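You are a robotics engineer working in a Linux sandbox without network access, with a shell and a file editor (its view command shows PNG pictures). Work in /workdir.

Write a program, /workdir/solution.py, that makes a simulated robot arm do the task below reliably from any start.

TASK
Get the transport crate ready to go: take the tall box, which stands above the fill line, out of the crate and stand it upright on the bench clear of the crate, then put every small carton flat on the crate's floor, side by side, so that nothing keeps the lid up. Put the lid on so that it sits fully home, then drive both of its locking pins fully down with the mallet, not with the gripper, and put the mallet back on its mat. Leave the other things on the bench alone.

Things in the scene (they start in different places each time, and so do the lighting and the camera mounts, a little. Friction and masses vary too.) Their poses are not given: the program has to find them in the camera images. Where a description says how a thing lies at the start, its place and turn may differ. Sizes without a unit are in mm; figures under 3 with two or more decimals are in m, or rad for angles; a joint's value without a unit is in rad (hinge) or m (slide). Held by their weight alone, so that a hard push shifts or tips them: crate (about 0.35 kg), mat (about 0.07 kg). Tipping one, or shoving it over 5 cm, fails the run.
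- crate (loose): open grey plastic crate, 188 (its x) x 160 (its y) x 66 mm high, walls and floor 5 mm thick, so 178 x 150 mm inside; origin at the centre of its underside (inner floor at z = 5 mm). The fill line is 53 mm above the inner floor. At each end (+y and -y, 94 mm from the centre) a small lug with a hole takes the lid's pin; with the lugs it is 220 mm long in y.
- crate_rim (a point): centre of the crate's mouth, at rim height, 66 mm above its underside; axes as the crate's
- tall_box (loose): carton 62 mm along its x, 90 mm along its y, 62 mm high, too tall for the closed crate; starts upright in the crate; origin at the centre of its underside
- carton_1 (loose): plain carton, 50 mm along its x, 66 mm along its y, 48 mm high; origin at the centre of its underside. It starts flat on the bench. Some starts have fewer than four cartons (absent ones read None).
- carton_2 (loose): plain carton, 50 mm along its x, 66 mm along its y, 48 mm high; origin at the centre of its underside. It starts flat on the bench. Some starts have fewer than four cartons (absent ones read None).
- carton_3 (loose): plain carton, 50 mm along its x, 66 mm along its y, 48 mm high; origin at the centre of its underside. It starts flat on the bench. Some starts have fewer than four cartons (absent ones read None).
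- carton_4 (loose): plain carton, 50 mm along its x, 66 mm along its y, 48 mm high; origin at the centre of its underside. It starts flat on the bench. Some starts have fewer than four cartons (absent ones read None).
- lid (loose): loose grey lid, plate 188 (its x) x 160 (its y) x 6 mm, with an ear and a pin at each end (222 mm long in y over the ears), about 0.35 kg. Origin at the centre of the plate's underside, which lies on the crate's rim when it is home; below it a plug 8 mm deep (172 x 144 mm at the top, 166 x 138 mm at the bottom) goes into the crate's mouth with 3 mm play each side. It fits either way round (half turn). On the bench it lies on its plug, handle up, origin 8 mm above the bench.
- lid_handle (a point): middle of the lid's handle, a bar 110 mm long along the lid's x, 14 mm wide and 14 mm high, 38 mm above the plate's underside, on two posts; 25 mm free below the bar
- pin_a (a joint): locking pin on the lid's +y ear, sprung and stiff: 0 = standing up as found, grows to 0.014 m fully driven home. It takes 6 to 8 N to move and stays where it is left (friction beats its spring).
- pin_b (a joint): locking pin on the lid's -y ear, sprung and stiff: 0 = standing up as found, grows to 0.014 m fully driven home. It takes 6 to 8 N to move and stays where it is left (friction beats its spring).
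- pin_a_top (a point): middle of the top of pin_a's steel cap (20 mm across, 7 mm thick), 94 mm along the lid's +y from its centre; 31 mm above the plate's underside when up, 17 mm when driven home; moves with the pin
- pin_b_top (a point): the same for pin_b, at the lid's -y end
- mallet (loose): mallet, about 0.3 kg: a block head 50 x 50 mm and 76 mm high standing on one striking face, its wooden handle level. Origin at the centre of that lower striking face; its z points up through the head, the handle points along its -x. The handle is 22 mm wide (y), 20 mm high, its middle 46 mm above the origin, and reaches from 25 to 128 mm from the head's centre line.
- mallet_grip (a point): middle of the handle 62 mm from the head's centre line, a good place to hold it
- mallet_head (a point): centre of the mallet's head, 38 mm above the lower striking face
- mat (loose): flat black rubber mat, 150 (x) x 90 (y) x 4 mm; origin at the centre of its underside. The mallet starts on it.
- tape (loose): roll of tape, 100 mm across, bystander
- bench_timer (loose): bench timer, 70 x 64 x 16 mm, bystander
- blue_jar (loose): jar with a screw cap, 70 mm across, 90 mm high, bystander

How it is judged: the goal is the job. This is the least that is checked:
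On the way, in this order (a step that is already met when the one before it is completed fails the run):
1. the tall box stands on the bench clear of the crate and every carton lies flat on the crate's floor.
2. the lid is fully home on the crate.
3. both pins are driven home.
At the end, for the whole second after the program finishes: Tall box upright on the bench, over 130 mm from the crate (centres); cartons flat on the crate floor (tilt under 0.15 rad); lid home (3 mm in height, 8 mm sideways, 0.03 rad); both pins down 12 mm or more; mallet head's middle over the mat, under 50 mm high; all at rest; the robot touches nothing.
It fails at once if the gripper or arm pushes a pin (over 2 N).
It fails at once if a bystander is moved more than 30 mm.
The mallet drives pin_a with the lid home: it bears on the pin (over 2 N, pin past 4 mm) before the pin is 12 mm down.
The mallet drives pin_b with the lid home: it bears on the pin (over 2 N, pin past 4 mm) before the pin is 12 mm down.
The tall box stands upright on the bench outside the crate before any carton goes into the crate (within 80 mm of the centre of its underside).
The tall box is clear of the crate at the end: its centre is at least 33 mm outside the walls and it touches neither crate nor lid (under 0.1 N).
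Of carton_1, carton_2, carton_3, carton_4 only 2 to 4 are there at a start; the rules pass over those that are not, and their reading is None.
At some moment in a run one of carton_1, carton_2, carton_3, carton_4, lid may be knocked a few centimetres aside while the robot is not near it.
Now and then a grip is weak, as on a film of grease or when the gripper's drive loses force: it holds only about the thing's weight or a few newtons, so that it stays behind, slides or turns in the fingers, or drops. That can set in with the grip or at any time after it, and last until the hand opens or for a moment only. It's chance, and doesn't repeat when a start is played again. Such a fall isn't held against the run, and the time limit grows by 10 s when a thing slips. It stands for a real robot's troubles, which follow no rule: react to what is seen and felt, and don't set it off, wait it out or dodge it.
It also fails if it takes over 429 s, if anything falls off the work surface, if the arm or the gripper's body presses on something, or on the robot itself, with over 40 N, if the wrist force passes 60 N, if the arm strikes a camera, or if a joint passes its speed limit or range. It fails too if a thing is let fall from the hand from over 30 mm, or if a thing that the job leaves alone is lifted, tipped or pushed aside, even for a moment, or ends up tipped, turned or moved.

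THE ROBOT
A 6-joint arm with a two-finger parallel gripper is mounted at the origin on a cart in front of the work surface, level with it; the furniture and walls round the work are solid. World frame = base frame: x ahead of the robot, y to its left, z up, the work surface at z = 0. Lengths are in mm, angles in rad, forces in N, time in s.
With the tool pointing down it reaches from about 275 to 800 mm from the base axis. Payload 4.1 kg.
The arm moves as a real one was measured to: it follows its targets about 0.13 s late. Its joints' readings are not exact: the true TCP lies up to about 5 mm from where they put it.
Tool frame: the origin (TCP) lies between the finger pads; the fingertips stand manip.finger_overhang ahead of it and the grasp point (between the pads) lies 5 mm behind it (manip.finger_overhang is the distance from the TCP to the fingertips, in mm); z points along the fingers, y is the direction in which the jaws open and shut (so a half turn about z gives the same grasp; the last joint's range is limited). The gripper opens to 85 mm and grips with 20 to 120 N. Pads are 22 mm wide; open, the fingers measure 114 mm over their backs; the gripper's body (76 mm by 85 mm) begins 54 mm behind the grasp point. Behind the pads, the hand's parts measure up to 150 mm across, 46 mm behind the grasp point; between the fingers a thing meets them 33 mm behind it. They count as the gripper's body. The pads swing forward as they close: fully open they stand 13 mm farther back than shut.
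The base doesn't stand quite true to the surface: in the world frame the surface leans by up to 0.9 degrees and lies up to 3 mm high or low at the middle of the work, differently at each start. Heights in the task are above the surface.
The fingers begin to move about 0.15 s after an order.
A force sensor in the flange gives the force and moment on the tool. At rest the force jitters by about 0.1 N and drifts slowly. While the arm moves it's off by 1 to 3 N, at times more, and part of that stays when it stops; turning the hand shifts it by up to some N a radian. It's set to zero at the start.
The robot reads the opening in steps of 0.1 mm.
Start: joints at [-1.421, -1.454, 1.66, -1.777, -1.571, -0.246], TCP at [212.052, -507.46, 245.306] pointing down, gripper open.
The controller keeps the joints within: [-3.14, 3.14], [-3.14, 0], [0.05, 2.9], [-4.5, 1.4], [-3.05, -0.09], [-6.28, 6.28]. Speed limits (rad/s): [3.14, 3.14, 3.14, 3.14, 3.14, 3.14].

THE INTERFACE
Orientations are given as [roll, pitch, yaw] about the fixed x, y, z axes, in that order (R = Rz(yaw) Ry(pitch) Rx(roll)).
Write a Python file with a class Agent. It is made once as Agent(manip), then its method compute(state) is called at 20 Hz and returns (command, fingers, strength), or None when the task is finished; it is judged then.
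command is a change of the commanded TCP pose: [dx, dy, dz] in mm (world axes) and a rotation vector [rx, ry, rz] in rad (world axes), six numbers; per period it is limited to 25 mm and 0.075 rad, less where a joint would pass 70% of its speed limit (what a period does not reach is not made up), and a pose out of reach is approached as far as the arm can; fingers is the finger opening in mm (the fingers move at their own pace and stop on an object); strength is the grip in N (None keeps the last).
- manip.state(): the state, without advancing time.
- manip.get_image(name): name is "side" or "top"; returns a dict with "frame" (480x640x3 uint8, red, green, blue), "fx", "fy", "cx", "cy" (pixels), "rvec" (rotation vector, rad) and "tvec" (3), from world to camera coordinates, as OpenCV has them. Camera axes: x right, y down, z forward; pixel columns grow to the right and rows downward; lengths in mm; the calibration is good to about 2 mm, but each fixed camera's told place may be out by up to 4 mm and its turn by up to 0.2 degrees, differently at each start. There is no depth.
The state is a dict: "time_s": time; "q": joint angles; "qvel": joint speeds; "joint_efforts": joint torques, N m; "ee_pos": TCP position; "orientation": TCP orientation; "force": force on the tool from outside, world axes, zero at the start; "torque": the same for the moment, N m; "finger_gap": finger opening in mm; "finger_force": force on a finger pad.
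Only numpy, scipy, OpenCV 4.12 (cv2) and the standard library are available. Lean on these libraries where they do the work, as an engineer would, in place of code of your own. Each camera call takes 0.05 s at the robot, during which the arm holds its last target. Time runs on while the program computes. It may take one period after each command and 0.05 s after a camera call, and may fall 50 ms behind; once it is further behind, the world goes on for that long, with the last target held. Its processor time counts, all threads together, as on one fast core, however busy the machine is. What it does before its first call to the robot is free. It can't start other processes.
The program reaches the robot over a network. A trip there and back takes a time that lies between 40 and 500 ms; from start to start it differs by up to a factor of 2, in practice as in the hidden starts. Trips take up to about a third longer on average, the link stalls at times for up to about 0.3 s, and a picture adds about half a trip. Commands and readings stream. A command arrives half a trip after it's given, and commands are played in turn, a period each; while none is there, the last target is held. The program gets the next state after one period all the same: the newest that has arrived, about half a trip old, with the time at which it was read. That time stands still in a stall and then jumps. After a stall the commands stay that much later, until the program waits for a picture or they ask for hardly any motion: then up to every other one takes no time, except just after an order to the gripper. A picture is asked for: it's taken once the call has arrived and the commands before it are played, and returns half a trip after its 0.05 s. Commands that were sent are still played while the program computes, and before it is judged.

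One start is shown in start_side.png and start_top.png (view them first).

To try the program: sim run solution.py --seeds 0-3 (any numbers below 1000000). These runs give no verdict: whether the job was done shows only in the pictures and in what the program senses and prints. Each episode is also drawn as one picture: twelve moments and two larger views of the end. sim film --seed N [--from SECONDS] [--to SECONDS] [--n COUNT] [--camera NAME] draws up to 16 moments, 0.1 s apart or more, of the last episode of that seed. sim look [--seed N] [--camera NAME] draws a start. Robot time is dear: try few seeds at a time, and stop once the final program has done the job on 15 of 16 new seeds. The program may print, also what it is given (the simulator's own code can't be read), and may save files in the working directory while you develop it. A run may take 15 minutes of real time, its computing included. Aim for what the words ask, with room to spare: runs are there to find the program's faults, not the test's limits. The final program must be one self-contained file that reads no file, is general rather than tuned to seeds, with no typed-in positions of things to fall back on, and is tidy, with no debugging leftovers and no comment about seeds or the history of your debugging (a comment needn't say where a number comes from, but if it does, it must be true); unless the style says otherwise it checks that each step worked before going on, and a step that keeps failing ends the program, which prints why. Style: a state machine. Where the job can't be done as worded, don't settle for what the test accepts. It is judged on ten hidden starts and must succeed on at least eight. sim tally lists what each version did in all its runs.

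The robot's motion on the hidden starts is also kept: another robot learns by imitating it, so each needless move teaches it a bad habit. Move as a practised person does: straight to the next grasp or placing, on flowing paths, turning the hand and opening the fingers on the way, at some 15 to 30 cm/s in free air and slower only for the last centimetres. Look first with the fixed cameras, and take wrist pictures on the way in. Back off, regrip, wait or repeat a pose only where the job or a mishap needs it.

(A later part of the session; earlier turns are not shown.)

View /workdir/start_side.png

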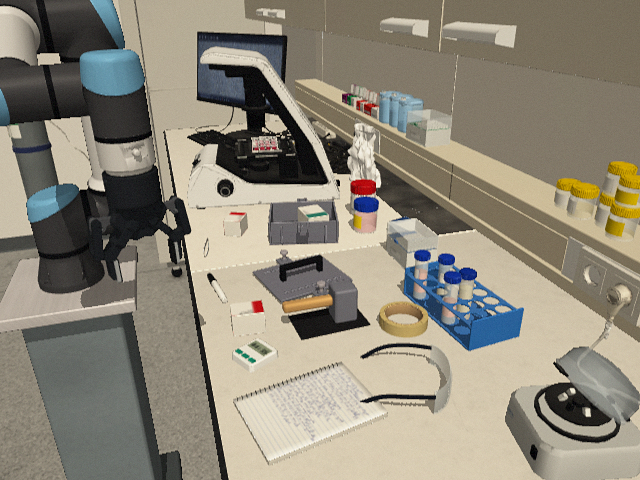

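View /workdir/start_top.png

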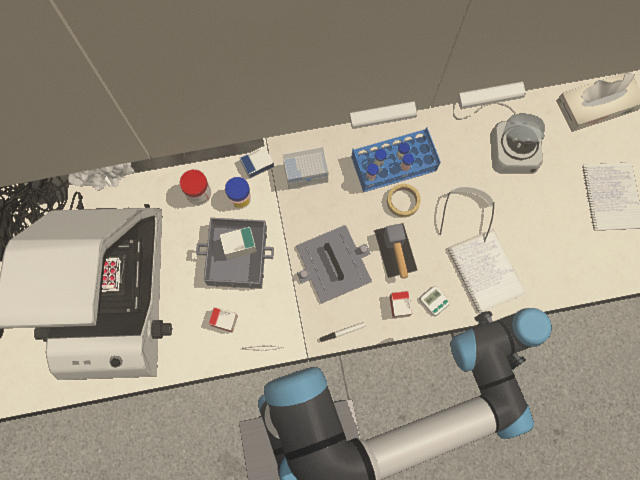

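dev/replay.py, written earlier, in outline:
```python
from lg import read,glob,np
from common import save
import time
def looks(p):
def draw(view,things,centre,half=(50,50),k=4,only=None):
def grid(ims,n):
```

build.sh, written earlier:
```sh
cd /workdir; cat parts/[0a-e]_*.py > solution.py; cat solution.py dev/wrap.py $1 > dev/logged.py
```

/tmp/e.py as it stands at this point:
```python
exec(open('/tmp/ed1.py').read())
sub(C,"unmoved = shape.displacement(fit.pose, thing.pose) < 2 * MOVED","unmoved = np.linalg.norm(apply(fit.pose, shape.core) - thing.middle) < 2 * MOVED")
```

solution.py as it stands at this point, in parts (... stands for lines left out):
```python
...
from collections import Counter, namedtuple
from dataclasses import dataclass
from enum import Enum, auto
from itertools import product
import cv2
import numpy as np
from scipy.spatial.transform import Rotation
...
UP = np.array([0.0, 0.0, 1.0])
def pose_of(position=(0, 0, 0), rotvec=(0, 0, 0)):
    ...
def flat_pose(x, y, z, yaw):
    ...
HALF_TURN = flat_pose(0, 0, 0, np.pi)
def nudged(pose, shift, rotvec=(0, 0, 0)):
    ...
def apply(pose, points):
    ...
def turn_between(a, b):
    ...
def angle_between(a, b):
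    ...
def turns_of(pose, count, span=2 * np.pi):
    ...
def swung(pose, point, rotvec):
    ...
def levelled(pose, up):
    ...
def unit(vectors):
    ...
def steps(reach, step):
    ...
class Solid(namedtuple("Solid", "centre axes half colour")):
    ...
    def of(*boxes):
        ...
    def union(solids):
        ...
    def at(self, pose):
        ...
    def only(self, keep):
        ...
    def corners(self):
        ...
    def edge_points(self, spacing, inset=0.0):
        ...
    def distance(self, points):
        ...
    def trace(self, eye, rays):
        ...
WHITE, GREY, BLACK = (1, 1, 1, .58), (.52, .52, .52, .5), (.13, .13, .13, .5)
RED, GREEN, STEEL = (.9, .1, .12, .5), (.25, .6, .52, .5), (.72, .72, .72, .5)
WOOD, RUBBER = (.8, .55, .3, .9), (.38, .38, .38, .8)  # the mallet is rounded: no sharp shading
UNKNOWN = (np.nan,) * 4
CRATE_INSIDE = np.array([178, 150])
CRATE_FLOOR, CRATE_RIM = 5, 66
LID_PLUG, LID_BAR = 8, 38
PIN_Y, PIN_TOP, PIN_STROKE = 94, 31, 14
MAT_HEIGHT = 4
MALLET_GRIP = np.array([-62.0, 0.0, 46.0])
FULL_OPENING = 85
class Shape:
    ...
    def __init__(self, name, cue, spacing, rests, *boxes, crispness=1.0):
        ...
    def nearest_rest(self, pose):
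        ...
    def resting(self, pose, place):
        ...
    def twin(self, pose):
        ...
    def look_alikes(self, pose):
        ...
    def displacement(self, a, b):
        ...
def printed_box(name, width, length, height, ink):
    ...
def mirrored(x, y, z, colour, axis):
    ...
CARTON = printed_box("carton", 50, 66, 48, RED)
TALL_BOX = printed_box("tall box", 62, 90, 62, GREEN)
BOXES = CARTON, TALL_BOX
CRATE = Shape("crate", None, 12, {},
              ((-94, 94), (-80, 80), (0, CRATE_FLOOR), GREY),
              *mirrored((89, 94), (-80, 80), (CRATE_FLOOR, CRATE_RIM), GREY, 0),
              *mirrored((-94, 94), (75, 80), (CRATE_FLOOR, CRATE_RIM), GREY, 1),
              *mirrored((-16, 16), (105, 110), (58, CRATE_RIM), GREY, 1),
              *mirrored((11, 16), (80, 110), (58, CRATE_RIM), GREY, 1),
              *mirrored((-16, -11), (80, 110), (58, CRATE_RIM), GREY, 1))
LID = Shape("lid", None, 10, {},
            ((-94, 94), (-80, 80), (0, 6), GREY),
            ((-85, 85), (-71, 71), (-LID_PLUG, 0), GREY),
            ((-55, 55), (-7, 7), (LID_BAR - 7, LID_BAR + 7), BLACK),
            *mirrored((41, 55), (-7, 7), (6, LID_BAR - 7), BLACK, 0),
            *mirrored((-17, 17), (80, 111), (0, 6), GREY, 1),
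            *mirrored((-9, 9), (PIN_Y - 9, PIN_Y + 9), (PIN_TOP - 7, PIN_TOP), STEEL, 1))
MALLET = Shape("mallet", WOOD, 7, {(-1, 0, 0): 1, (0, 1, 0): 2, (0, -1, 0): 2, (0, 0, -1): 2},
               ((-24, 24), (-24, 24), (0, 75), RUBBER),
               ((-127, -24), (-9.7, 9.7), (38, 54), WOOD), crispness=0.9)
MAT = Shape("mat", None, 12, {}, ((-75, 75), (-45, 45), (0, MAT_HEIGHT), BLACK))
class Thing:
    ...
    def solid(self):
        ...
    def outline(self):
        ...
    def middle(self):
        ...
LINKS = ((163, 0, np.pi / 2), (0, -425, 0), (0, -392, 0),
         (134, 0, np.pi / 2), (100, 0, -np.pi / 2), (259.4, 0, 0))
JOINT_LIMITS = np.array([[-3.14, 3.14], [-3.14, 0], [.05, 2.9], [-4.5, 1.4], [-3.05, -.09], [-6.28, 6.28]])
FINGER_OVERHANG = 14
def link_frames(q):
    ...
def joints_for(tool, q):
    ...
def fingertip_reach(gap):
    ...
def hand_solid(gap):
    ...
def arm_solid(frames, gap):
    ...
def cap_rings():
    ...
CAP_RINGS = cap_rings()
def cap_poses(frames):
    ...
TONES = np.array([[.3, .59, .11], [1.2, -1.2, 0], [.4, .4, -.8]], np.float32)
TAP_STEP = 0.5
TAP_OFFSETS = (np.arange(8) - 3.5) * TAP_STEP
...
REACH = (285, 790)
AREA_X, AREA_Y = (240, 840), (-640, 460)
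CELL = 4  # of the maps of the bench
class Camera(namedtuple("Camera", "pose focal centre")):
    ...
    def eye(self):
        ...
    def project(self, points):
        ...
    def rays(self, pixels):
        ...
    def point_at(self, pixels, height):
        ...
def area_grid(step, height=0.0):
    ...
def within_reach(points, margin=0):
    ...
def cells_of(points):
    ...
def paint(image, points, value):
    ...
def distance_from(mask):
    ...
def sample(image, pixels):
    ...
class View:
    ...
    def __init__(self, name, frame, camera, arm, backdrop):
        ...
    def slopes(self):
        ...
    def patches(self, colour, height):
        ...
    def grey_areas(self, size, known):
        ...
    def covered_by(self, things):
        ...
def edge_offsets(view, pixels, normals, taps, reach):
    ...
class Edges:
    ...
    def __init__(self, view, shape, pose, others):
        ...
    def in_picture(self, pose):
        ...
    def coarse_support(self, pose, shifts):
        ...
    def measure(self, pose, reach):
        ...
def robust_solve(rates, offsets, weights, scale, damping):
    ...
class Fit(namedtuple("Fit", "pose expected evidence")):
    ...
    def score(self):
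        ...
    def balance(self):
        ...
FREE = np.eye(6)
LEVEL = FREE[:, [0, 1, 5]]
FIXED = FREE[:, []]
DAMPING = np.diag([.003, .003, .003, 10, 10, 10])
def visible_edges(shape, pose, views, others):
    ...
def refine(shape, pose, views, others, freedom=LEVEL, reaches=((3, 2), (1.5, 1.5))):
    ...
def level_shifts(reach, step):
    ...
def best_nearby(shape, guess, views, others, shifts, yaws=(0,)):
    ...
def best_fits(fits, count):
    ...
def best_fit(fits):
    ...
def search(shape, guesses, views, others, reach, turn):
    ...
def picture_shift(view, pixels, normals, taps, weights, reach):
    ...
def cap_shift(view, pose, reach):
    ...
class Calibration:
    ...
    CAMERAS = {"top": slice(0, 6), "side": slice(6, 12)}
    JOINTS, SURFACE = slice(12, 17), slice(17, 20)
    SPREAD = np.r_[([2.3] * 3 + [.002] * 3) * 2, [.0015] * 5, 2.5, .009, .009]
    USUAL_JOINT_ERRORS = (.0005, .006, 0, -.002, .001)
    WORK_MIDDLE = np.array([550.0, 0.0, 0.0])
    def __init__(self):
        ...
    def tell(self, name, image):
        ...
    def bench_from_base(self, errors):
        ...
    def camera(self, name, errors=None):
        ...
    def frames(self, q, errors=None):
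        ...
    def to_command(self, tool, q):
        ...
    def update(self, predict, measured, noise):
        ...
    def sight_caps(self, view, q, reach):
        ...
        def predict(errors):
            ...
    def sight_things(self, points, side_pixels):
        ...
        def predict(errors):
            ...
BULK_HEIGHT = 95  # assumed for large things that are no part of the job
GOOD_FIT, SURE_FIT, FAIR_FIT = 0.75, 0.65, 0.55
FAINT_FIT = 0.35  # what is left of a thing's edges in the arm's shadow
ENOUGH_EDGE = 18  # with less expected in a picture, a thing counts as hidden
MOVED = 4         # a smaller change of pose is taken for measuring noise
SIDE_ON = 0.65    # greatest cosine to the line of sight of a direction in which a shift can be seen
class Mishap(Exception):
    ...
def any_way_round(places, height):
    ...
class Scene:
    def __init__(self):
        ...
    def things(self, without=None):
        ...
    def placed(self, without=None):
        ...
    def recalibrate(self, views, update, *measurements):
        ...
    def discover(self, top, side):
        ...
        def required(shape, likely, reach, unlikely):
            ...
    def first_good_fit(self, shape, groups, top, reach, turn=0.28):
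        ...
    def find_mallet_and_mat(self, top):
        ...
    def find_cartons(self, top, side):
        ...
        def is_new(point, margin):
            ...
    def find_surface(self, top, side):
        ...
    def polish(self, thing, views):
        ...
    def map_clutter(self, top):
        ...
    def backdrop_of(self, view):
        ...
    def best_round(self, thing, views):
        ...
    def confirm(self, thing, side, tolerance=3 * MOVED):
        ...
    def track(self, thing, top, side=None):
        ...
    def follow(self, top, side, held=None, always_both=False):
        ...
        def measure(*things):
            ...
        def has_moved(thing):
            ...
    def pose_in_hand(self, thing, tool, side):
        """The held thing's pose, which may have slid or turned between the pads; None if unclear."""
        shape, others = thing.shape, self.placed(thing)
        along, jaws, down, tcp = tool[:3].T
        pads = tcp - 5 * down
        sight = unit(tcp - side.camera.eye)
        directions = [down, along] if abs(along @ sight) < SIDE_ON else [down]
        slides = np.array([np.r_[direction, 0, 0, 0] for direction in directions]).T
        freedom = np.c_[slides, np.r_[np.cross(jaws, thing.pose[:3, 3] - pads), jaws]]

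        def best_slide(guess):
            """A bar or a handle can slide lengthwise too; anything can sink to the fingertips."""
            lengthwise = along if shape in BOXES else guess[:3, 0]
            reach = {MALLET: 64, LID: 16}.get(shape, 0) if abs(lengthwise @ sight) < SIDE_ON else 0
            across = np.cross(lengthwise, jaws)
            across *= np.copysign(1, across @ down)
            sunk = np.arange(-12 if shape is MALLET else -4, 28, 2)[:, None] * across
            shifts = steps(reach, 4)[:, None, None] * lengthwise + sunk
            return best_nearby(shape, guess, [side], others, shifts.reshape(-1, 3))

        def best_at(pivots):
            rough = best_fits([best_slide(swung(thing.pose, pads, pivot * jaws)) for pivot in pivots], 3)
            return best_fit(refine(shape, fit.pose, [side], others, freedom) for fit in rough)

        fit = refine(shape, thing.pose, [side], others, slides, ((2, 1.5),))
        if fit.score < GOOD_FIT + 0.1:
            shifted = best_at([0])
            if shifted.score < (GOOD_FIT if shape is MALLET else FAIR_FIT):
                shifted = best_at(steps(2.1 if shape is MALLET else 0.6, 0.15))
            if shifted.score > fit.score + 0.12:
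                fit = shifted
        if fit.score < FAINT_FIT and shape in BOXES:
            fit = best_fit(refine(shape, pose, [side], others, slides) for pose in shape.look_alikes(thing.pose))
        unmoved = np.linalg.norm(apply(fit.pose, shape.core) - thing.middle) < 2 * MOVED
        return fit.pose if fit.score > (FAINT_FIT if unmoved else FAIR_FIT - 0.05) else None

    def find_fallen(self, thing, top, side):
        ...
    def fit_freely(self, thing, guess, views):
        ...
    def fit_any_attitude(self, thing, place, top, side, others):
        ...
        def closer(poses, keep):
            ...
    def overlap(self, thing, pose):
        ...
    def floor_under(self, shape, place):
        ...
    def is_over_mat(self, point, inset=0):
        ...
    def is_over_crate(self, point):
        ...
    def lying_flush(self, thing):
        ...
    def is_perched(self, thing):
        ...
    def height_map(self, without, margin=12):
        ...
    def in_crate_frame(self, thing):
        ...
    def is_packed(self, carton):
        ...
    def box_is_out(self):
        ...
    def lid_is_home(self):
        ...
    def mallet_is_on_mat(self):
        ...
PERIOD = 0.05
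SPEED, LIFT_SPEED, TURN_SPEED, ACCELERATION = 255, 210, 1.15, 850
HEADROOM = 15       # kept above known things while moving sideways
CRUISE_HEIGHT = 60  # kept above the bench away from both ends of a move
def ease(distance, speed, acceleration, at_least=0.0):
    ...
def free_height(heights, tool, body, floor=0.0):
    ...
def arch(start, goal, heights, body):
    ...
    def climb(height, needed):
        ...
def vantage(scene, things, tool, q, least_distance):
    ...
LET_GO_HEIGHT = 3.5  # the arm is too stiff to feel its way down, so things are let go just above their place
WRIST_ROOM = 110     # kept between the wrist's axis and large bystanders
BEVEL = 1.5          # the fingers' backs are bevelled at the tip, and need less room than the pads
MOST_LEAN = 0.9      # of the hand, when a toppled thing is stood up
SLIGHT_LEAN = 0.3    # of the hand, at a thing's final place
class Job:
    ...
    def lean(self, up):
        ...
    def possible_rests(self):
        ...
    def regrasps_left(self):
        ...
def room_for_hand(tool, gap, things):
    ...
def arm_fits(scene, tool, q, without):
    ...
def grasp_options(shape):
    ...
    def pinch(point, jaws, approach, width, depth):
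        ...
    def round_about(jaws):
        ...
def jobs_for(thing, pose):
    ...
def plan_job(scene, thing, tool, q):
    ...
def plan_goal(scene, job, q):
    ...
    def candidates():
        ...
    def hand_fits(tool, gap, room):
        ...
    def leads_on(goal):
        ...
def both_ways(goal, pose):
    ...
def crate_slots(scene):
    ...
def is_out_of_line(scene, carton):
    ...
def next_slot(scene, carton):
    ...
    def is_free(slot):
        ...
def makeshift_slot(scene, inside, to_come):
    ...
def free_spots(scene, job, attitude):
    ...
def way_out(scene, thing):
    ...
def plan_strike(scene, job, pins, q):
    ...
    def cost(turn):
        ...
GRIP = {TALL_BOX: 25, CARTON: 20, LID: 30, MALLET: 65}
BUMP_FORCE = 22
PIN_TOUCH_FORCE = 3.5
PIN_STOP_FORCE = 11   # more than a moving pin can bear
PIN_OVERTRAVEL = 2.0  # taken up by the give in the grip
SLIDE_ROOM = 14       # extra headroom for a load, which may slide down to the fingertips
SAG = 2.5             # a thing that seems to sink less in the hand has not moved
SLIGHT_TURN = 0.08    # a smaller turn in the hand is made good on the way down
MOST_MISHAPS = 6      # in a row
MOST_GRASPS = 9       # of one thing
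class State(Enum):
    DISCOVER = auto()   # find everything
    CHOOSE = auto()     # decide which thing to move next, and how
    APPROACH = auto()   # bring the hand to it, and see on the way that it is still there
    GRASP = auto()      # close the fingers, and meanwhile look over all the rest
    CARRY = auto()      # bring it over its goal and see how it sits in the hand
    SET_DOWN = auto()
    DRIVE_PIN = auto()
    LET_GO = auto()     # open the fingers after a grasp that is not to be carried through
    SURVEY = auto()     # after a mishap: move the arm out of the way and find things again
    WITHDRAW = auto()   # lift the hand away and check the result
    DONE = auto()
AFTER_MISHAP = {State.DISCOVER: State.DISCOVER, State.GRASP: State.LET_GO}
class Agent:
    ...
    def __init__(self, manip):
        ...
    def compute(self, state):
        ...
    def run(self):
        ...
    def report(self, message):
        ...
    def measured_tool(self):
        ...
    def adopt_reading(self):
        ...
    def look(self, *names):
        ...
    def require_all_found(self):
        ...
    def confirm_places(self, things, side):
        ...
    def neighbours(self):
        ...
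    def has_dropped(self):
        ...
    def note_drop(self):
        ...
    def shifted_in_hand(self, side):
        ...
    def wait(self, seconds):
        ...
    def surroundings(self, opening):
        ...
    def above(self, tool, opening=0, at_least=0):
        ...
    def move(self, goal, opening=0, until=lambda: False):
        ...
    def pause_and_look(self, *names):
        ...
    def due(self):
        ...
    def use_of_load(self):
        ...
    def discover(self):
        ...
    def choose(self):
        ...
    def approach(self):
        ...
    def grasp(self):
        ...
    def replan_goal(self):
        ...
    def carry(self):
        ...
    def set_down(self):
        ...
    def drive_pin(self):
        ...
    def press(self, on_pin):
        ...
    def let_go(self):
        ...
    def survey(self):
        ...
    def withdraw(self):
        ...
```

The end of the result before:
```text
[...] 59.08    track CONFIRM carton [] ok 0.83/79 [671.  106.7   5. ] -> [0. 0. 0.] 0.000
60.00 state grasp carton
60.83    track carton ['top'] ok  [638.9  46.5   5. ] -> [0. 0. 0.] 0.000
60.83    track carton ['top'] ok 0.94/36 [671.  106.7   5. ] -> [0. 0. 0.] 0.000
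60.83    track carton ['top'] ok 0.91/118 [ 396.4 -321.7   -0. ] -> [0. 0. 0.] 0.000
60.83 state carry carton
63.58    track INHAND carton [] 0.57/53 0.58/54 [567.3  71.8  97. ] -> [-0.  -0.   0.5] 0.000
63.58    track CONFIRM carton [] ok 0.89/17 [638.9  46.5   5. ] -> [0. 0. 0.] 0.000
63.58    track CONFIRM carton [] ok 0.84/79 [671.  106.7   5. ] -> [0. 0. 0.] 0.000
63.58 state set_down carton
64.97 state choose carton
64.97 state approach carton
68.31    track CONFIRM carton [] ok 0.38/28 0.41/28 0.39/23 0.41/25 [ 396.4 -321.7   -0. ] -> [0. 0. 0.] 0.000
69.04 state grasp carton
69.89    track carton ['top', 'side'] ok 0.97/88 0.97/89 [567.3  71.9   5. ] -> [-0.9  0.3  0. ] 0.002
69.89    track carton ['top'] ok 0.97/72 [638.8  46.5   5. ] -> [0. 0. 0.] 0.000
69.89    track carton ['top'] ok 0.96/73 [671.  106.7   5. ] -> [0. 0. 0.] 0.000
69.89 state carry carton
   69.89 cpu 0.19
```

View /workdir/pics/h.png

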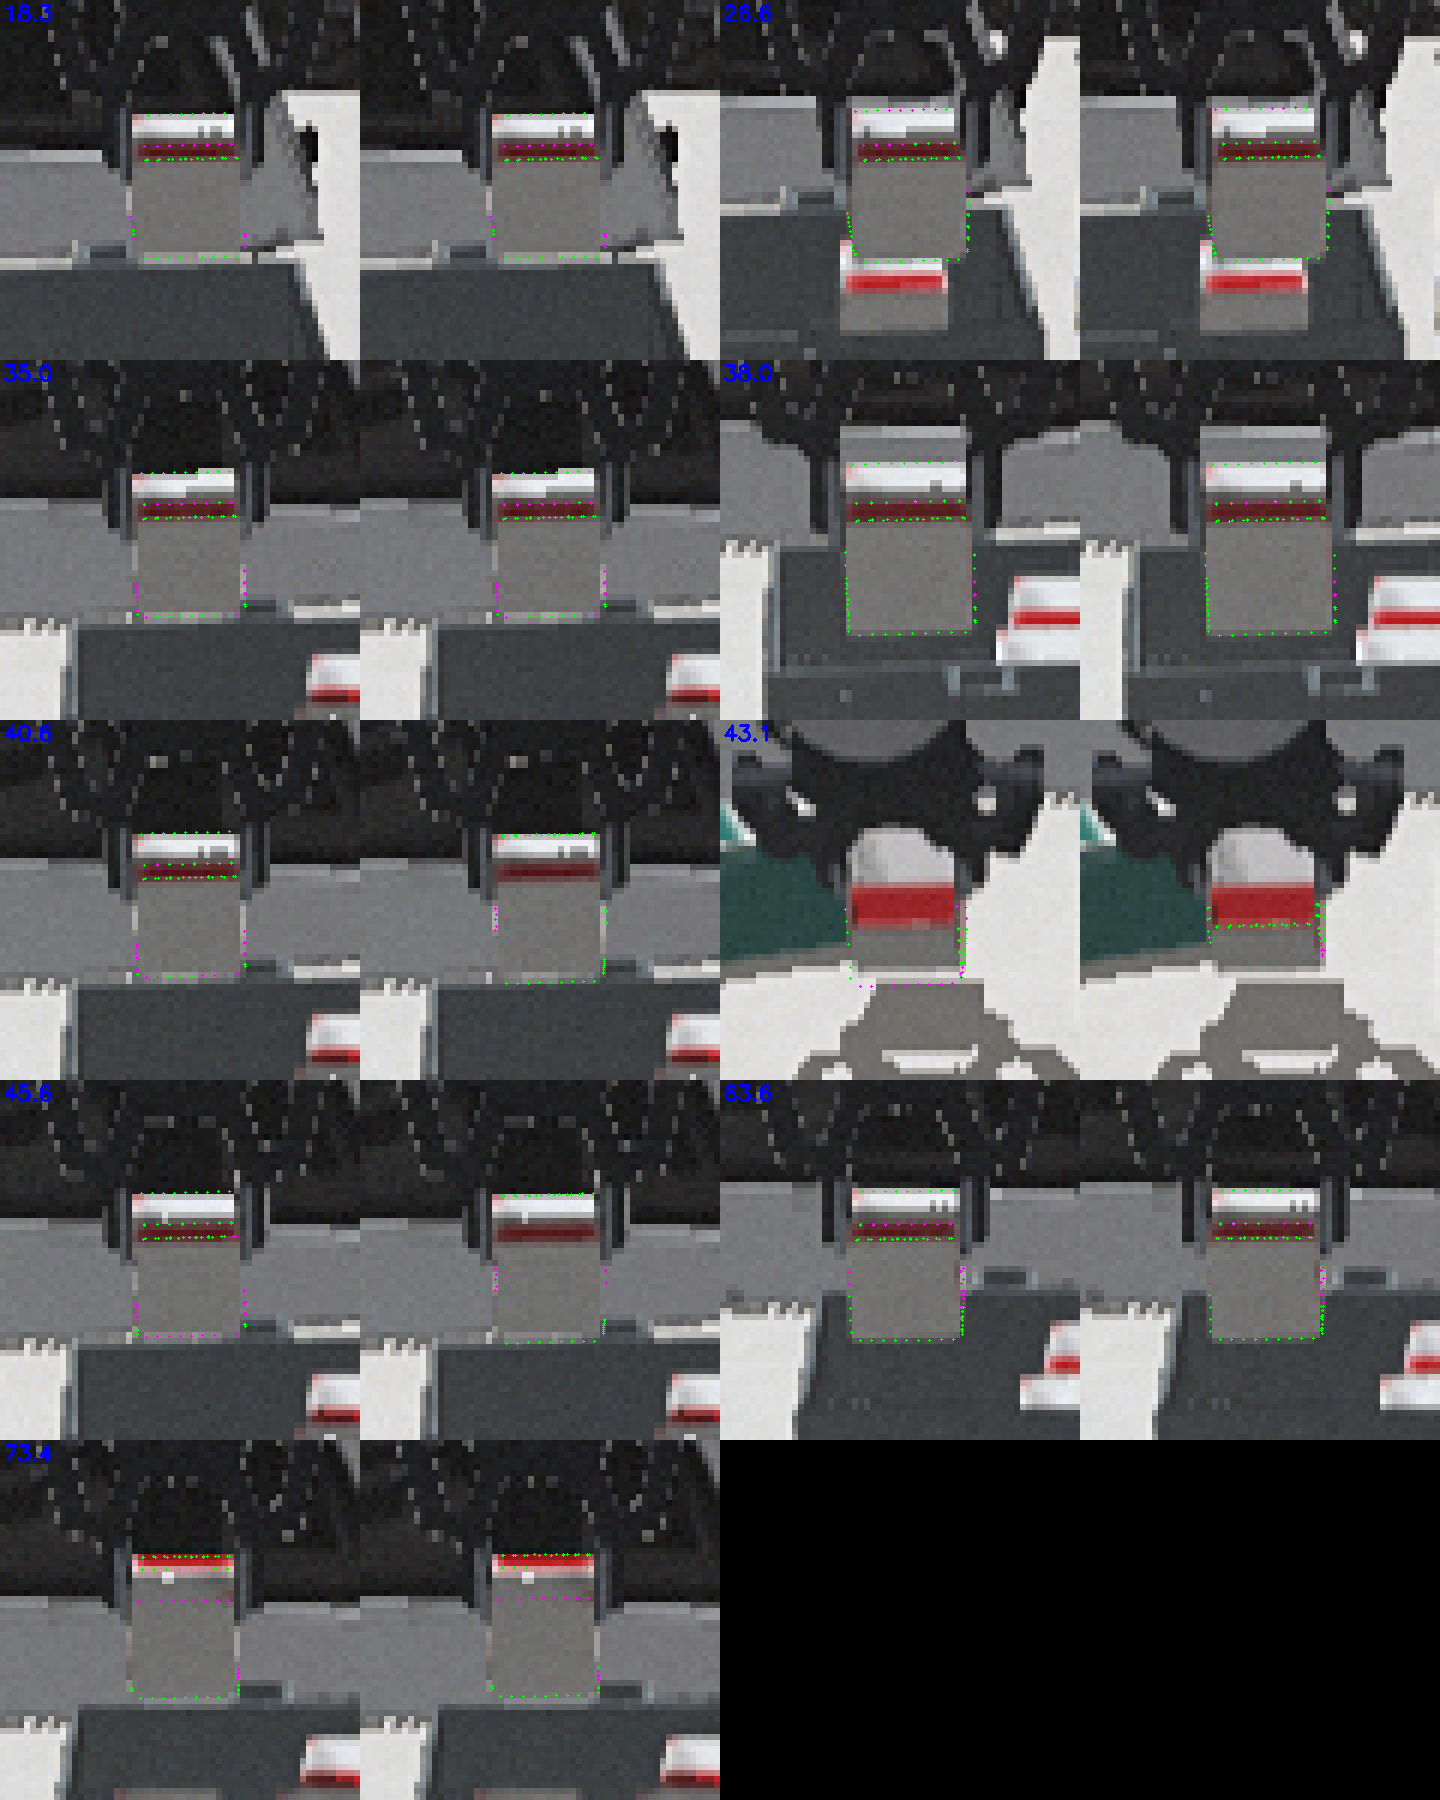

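```bash
cd /workdir/dev; export OMP_NUM_THREADS=1 OPENBLAS_NUM_THREADS=1; cat lg.py | head -20; cat > t_inh2.py <<'EOF'
from replay import *
import replay,os,sys
from multiprocessing import Pool
np.set_printoptions(precision=1)
_r=refine; last=[]
def refine(*a,**k):
    f=_r(*a,**k); last.append(f); return f
replay.refine=refine
def one(p):
    out=[]; base=[]; ims=[]
    try:
      for t,st,V,things,job,cal,tool in looks(p):
        if job and job[2] and V[-1].name=='side':
            sc=scene_of(things,cal); th=min((x for x in things if x.shape.name==job[0]),key=lambda x:np.linalg.norm(x.pose-tool@np.linalg.inv(job[1])))
            last.clear(); r=sc.pose_in_hand(th,tool,V[-1]); F=list(last)
            ch=None if r is None else apply(r,th.shape.outline)-th.outline
            if r is None or ch[:,2].min()<-2.5 or np.abs(ch).max()>5:
                out.append('%s %.1f %s %s  %s'%(p,t,job[0],None if r is None else (ch.mean(0),round(float(angle_between(r,th.pose)),2)),' '.join('%.2f(%.0f)'%(f.score,f.evidence) for f in F[:5])))
                if r is not None: th.pose=r
                im=draw(V[-1],things,th.middle,(45,35),3,only=[th]); cv2.putText(im,'%s %.1f'%(p[-7:],t),(3,16),0,.5,(0,255,255),1); ims.append(im)
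            else: base.append((job[0],F[0].score,max(F[1:],key=lambda f:f.score).evidence/max(F[0].evidence,1) if F[1:] else 1))
    except Exception as e: out.append('%s ERR %r'%(p,e))
    return out,base,ims
if __name__=='__main__':
    P=sorted(os.path.basename(f)[:-4] for f in glob.glob('../logs/*.pkl'))
    R=Pool(4).map(one,P,1)
    for o,_,_ in R: print(*o,sep='\n') if o else 0
    B=sum((b for _,b,_ in R),[])
    for n in SH:
        s=np.sort([b[1] for b in B if b[0]==n])
        if len(s): print(n,len(s),' '.join('%.2f'%x for x in s[:14]),'ratio',' '.join('%.2f'%x for x in np.sort([b[2] for b in B if b[0]==n])[-5:]))
    save('h',grid(sum((i for _,_,i in R),[]),7))
EOF
python3 t_inh2.py
```

View /workdir/pics/h.png

```text
import sys,pickle,glob,numpy as np
np.set_printoptions(linewidth=220,suppress=True,precision=1)
def read(p):
    p=glob.glob('/workdir/logs/*'+p+'*.pkl')[-1] if not p.startswith('/') else p
    f=open(p,'rb'); out=[]
    while True:
        try: out.append(pickle.load(f))
        except Exception: return out+(read(p+'+') if glob.glob(p+'+') else [])
def yaw(p): return np.arctan2(p[1,0],p[0,0])
if __name__=='__main__':
    L=read(sys.argv[1]); a,b=(float(sys.argv[2]),float(sys.argv[3])) if len(sys.argv)>3 else (1e9,0); st=int(sys.argv[4]) if len(sys.argv)>4 else 1; k=0
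    for e in L:
        t,kind=e[:2]
        if len(sys.argv)>3 and not a<=t<=b: continue
        if kind=='tick':
            s,tool,cmd,f,cpu=e[2:]; k+=1
            if a<=t<=b and k%st==0: print('   %.2f'%t,'tool',tool[:3,3],'cmdz %.1f'%cmd[2,3],'ee',s['ee_pos'],'F',s['force'],'T',(s['torque']*100).round(),'gap %.1f/%.0f ff %.1f'%(s['finger_gap'],f,s['finger_force']))
            elif cpu>.15: print('   %.2f cpu %.2f'%(t,cpu))
        elif kind=='track': print('%.2f'%t,'   track',e[2],e[3],e[4],e[5][:3,3],'->',(e[6]-e[5])[:3,3],'%.3f'%(yaw(e[6])-yaw(e[5])))
        elif kind in('state','note'): print('%.2f'%t,*e[1:])
1799219862_269 9.8 tall box None  0.04(4) 0.09(8) 0.16(14) 0.09(9) 0.09(8)
1799220171_744 39.3 carton None  0.09(9) 0.19(20) 0.19(21) 0.18(20) 0.16(18)
1799221139_672 36.5 mallet (array([ 0.4, -0.1, -3.9]), 0.06)  0.66(25) 0.97(36)
1799221491_74 23.7 carton (array([-0. ,  0. , -5.6]), 0.0)  0.76(58) 0.80(65)
1799222659_11 33.4 carton None  0.02(2) 0.06(4) 0.03(3) 0.04(4) 0.09(6)
1799222659_11 59.6 carton None  0.12(13) 0.08(8) 0.19(16) 0.11(10) 0.29(21)
1799222659_11 76.8 carton None  0.07(4) 0.09(5) 0.10(6) 0.09(5) 0.09(5)
1799222659_11 79.1 carton (array([-11.1,   3.8,  10.9]), 3.14)  0.25(12) 0.26(12) 0.26(12) 0.26(12) 0.26(12)
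1799222659_11 81.7 carton None  0.32(14) 0.32(14) 0.32(14) 0.47(26) 0.32(14)
1799222659_11 83.7 carton None  0.25(13) 0.23(12) 0.28(13) 0.23(12) 0.25(13)
1799223262_490 46.7 lid (array([  1.4,  -0.2, -23.7]), 0.0)  0.15(10) 0.57(35)
1799223262_862 32.1 lid (array([ -3.7,   0.4, -19.4]), 0.04)  0.18(12) 0.59(41)
1799223262_862 33.4 lid (array([-1.2,  0.1, -3.9]), 0.0)  0.53(37) 0.50(37) 0.50(37) 0.50(37) 0.49(37)
1799223675_611 69.1 mallet (array([-0.7,  0.1, -3.2]), 0.06)  0.71(21) 0.91(27)
1799224799_36 43.2 mallet None  0.16(4) 0.14(4) 0.35(9) 0.21(1) 0.40(5)
1799224799_766 45.6 mallet None  0.14(3) 0.21(4) 0.33(9) 0.36(6) 0.30(8)
1799224799_766 47.5 mallet None  0.17(5) 0.40(11) 0.44(12) 0.33(8) 0.29(8)
1799225117_108 52.9 mallet (array([-11.5,  -3.3, -19.2]), 0.76)  0.11(2) 0.26(6) 0.75(16) 0.73(16) 0.60(15)
1799225117_67 43.2 mallet (array([-30.8,  -2.3, -31.5]), 1.24)  0.16(4) 0.18(5) 0.83(20) 0.83(21) 0.83(20)
1799225117_67 53.0 mallet (array([ 54.7,   4.5, -18.9]), 0.18)  0.06(2) 0.52(20) 0.61(24) 0.62(24) 0.52(20)
1799225117_67 55.7 mallet (array([ 25.5,   2.1, -61.3]), 0.22)  0.03(1) 0.83(32)
1799225117_67 58.6 mallet (array([ 27.9,   2.3, -59.1]), 0.2)  0.17(5) 0.78(28)
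1799225117_67 61.3 mallet (array([ 28.3,   2.4, -61.6]), 0.2)  0.05(2) 0.96(40)
1799225117_67 65.0 mallet (array([ 30. ,   2.5, -64.5]), 0.22)  0.07(2) 0.13(3) 0.28(7) 0.79(21) 0.15(4)
1799225117_67 68.3 mallet (array([ 28.1,   2.3, -61.9]), 0.18)  0.05(1) 0.96(32)
1799225691_326 52.4 mallet (array([-0.1, -0. , -5.8]), 0.09)  0.51(16) 0.97(33)
1799225691_399 35.8 carton (array([-0. ,  0. , -5.5]), 0.0)  0.93(43)
1799227848_779 40.6 carton (array([-2.2, -8.9,  3.9]), 0.71)  0.54(28) 0.55(28) 0.83(28) 0.76(16) 0.55(28)
1799227848_779 43.1 carton (array([1.6, 6.8, 2.9]), 0.7)  0.43(13) 0.46(11) 0.73(30) 0.73(30) 0.72(30)
1799227848_779 45.6 carton (array([-1.8, -7.5,  3.4]), 0.71)  0.55(28) 0.55(28) 0.77(26) 0.76(26) 0.55(28)
lid 35 0.51 0.58 0.63 0.64 0.65 0.67 0.68 0.69 0.69 0.73 0.73 0.73 0.74 0.75 ratio 1.05 1.06 1.15 1.15 1.20
carton 123 0.51 0.55 0.55 0.56 0.57 0.57 0.57 0.58 0.58 0.61 0.62 0.62 0.62 0.63 ratio 1.07 1.09 1.10 1.10 1.15
tall box 44 0.63 0.65 0.70 0.71 0.72 0.73 0.73 0.75 0.75 0.76 0.77 0.77 0.77 0.78 ratio 1.01 1.01 1.01 1.01 1.02
mallet 88 0.73 0.76 0.77 0.78 0.78 0.78 0.79 0.79 0.82 0.82 0.82 0.83 0.84 0.84 ratio 1.06 1.08 1.08 1.13 1.16
```

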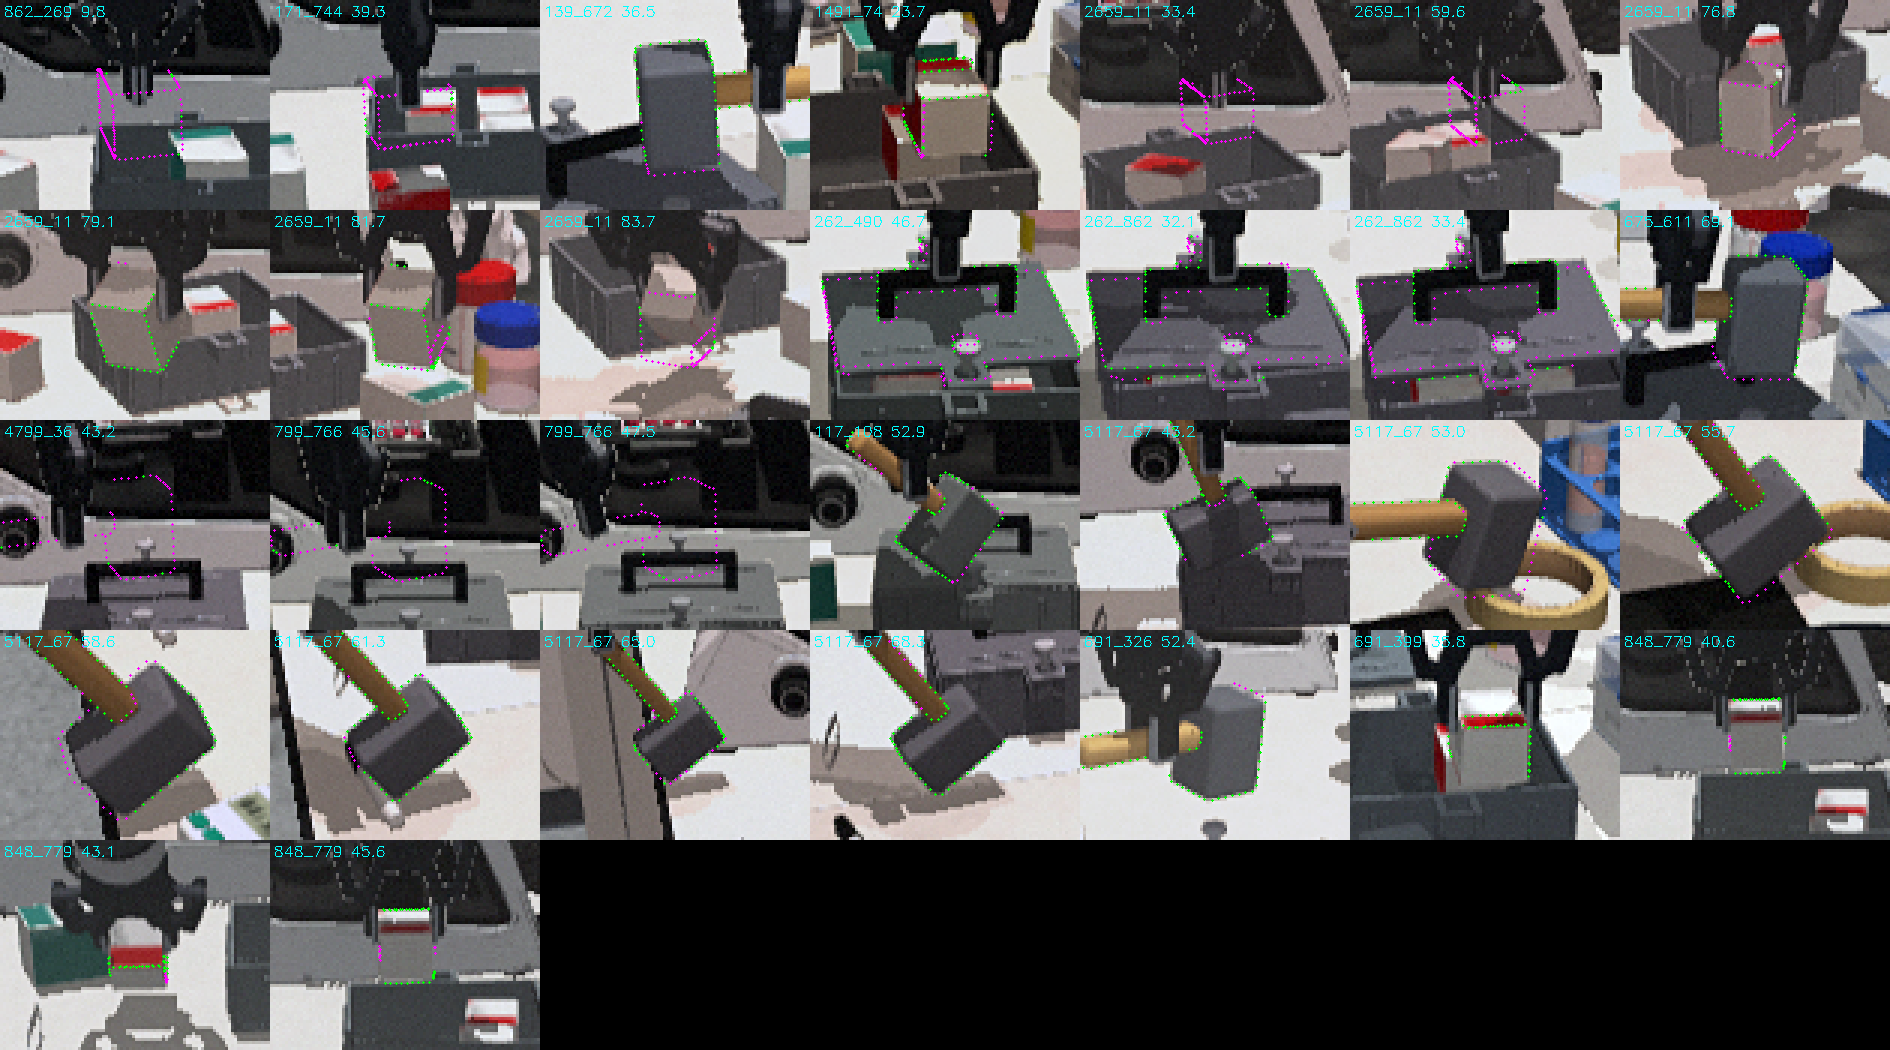

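```bash
cd /workdir && python3 - <<'EOF'
exec(open('/tmp/ed1.py').read())
sub(C,"""            if shifted.score > fit.score + 0.12:
                fit = shifted
""","""            if shifted.score > fit.score + 0.12:
                fit = shifted
""")
sub(C,"""            rough = best_fits([best_slide(swung(thing.pose, pads, pivot * jaws)) for pivot in pivots], 3)
            return best_fit(refine(shape, fit.pose, [side], others, freedom) for fit in rough)
""","""            \"\"\"A pose can score well merely by turning faint edges out of sight: it must explain more.\"\"\"
            rough = best_fits([best_slide(swung(thing.pose, pads, pivot * jaws)) for pivot in pivots], 3)
            fits = [refine(shape, guess.pose, [side], others, freedom) for guess in rough]
            return best_fit([fit] + [other for other in fits if other.evidence > 1.25 * fit.evidence])
""")
sub(C,"def best_at(pivots):","def best_at(pivots, fit):")
sub(C,"shifted = best_at([0])","shifted = best_at([0], fit)")
sub(C,"shifted = best_at(steps(2.1 if shape is MALLET else 0.6, 0.15))","shifted = best_at(steps(2.1 if shape is MALLET else 0.6, 0.15), fit)")
EOF
sh build.sh; python3 -m pyflakes solution.py; awk 'length>116{print FILENAME": "FNR": "length}' parts/*.py; sed -n '/def pose_in_hand/,/def find_fallen/p' solution.py; cd dev; export OMP_NUM_THREADS=1 OPENBLAS_NUM_THREADS=1; python3 t_inh2.py
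```

```text
    def pose_in_hand(self, thing, tool, side):
        """The held thing's pose, which may have slid or turned between the pads; None if unclear."""
        shape, others = thing.shape, self.placed(thing)
        along, jaws, down, tcp = tool[:3].T
        pads = tcp - 5 * down
        sight = unit(tcp - side.camera.eye)
        directions = [down, along] if abs(along @ sight) < SIDE_ON else [down]
        slides = np.array([np.r_[direction, 0, 0, 0] for direction in directions]).T
        freedom = np.c_[slides, np.r_[np.cross(jaws, thing.pose[:3, 3] - pads), jaws]]

        def best_slide(guess):
            """A bar or a handle can slide lengthwise too; anything can sink to the fingertips."""
            lengthwise = along if shape in BOXES else guess[:3, 0]
            reach = {MALLET: 64, LID: 16}.get(shape, 0) if abs(lengthwise @ sight) < SIDE_ON else 0
            across = np.cross(lengthwise, jaws)
            across *= np.copysign(1, across @ down)
            sunk = np.arange(-12 if shape is MALLET else -4, 28, 2)[:, None] * across
            shifts = steps(reach, 4)[:, None, None] * lengthwise + sunk
            return best_nearby(shape, guess, [side], others, shifts.reshape(-1, 3))

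        def best_at(pivots, fit):
            """A pose can score well merely by turning faint edges out of sight: it must explain more."""
            rough = best_fits([best_slide(swung(thing.pose, pads, pivot * jaws)) for pivot in pivots], 3)
            fits = [refine(shape, guess.pose, [side], others, freedom) for guess in rough]
            return best_fit([fit] + [other for other in fits if other.evidence > 1.25 * fit.evidence])

        fit = refine(shape, thing.pose, [side], others, slides, ((2, 1.5),))
        if fit.score < GOOD_FIT + 0.1:
            shifted = best_at([0], fit)
            if shifted.score < (GOOD_FIT if shape is MALLET else FAIR_FIT):
                shifted = best_at(steps(2.1 if shape is MALLET else 0.6, 0.15), fit)
            if shifted.score > fit.score + 0.12:
                fit = shifted
        if fit.score < FAINT_FIT and shape in BOXES:
            fit = best_fit(refine(shape, pose, [side], others, slides) for pose in shape.look_alikes(thing.pose))
        unmoved = np.linalg.norm(apply(fit.pose, shape.core) - thing.middle) < 2 * MOVED
        return fit.pose if fit.score > (FAINT_FIT if unmoved else FAIR_FIT - 0.05) else None

    def find_fallen(self, thing, top, side):
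1799219862_269 9.8 tall box None  0.04(4) 0.09(8) 0.16(14) 0.09(9) 0.09(8)
1799220171_744 39.3 carton None  0.09(9) 0.19(20) 0.19(21) 0.18(20) 0.16(18)
1799221139_672 36.5 mallet (array([ 0.4, -0.1, -3.9]), 0.06)  0.66(25) 0.97(36)
1799221491_74 23.7 carton (array([-0. ,  0. , -5.6]), 0.0)  0.76(58) 0.80(65)
1799222659_11 33.4 carton None  0.02(2) 0.06(4) 0.03(3) 0.04(4) 0.09(6)
1799222659_11 59.6 carton None  0.12(13) 0.08(8) 0.19(16) 0.11(10) 0.29(21)
1799222659_11 76.8 carton None  0.07(4) 0.09(5) 0.10(6) 0.09(5) 0.09(5)
1799222659_11 79.1 carton (array([-11.1,   3.8,  10.9]), 3.14)  0.25(12) 0.26(12) 0.26(12) 0.26(12) 0.26(12)
1799222659_11 81.7 carton None  0.32(14) 0.32(14) 0.32(14) 0.47(26) 0.32(14)
1799222659_11 83.7 carton None  0.25(13) 0.23(12) 0.28(13) 0.23(12) 0.25(13)
1799223262_490 46.7 lid (array([  1.4,  -0.2, -23.7]), 0.0)  0.15(10) 0.57(35)
1799223262_862 32.1 lid (array([ -3.7,   0.4, -19.4]), 0.04)  0.18(12) 0.59(41)
1799223262_862 33.4 lid (array([-1.2,  0.1, -3.9]), 0.0)  0.53(37) 0.50(37) 0.50(37) 0.50(37) 0.49(37)
1799223675_611 69.1 mallet (array([-0.7,  0.1, -3.2]), 0.06)  0.71(21) 0.91(27)
1799224799_36 43.2 mallet None  0.16(4) 0.14(4) 0.35(9) 0.21(1) 0.40(5)
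1799224799_766 45.6 mallet None  0.14(3) 0.21(4) 0.33(9) 0.36(6) 0.30(8)
1799224799_766 47.5 mallet None  0.17(5) 0.40(11) 0.44(12) 0.33(8) 0.29(8)
1799225117_108 52.9 mallet (array([-11.5,  -3.3, -19.2]), 0.76)  0.11(2) 0.26(6) 0.75(16) 0.73(16) 0.60(15)
1799225117_67 43.2 mallet (array([-30.8,  -2.3, -31.5]), 1.24)  0.16(4) 0.18(5) 0.83(20) 0.83(21) 0.83(20)
1799225117_67 53.0 mallet (array([ 54.7,   4.5, -18.9]), 0.18)  0.06(2) 0.52(20) 0.61(24) 0.62(24) 0.52(20)
1799225117_67 55.7 mallet (array([ 25.5,   2.1, -61.3]), 0.22)  0.03(1) 0.83(32)
1799225117_67 58.6 mallet (array([ 27.9,   2.3, -59.1]), 0.2)  0.17(5) 0.78(28)
1799225117_67 61.3 mallet (array([ 28.3,   2.4, -61.6]), 0.2)  0.05(2) 0.96(40)
1799225117_67 65.0 mallet (array([ 30. ,   2.5, -64.5]), 0.22)  0.07(2) 0.13(3) 0.28(7) 0.79(21) 0.15(4)
1799225117_67 68.3 mallet (array([ 28.1,   2.3, -61.9]), 0.18)  0.05(1) 0.96(32)
1799225691_326 52.4 mallet (array([-0.1, -0. , -5.8]), 0.09)  0.51(16) 0.97(33)
1799225691_399 35.8 carton (array([-0. ,  0. , -5.5]), 0.0)  0.93(43)
1799227848_779 43.1 carton (array([1.6, 6.8, 2.9]), 0.7)  0.43(13) 0.46(11) 0.73(30) 0.73(30) 0.72(30)
lid 35 0.51 0.58 0.63 0.64 0.65 0.67 0.68 0.69 0.69 0.73 0.73 0.73 0.74 0.75 ratio 1.05 1.06 1.15 1.15 1.20
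carton 125 0.51 0.54 0.55 0.55 0.55 0.56 0.57 0.57 0.57 0.58 0.58 0.61 0.62 0.62 ratio 1.07 1.09 1.10 1.10 1.15
tall box 44 0.63 0.65 0.70 0.71 0.72 0.73 0.73 0.75 0.75 0.76 0.77 0.77 0.77 0.78 ratio 1.01 1.01 1.01 1.01 1.02
mallet 88 0.73 0.76 0.77 0.78 0.78 0.78 0.79 0.79 0.82 0.82 0.82 0.83 0.84 0.84 ratio 1.06 1.08 1.08 1.13 1.16
```

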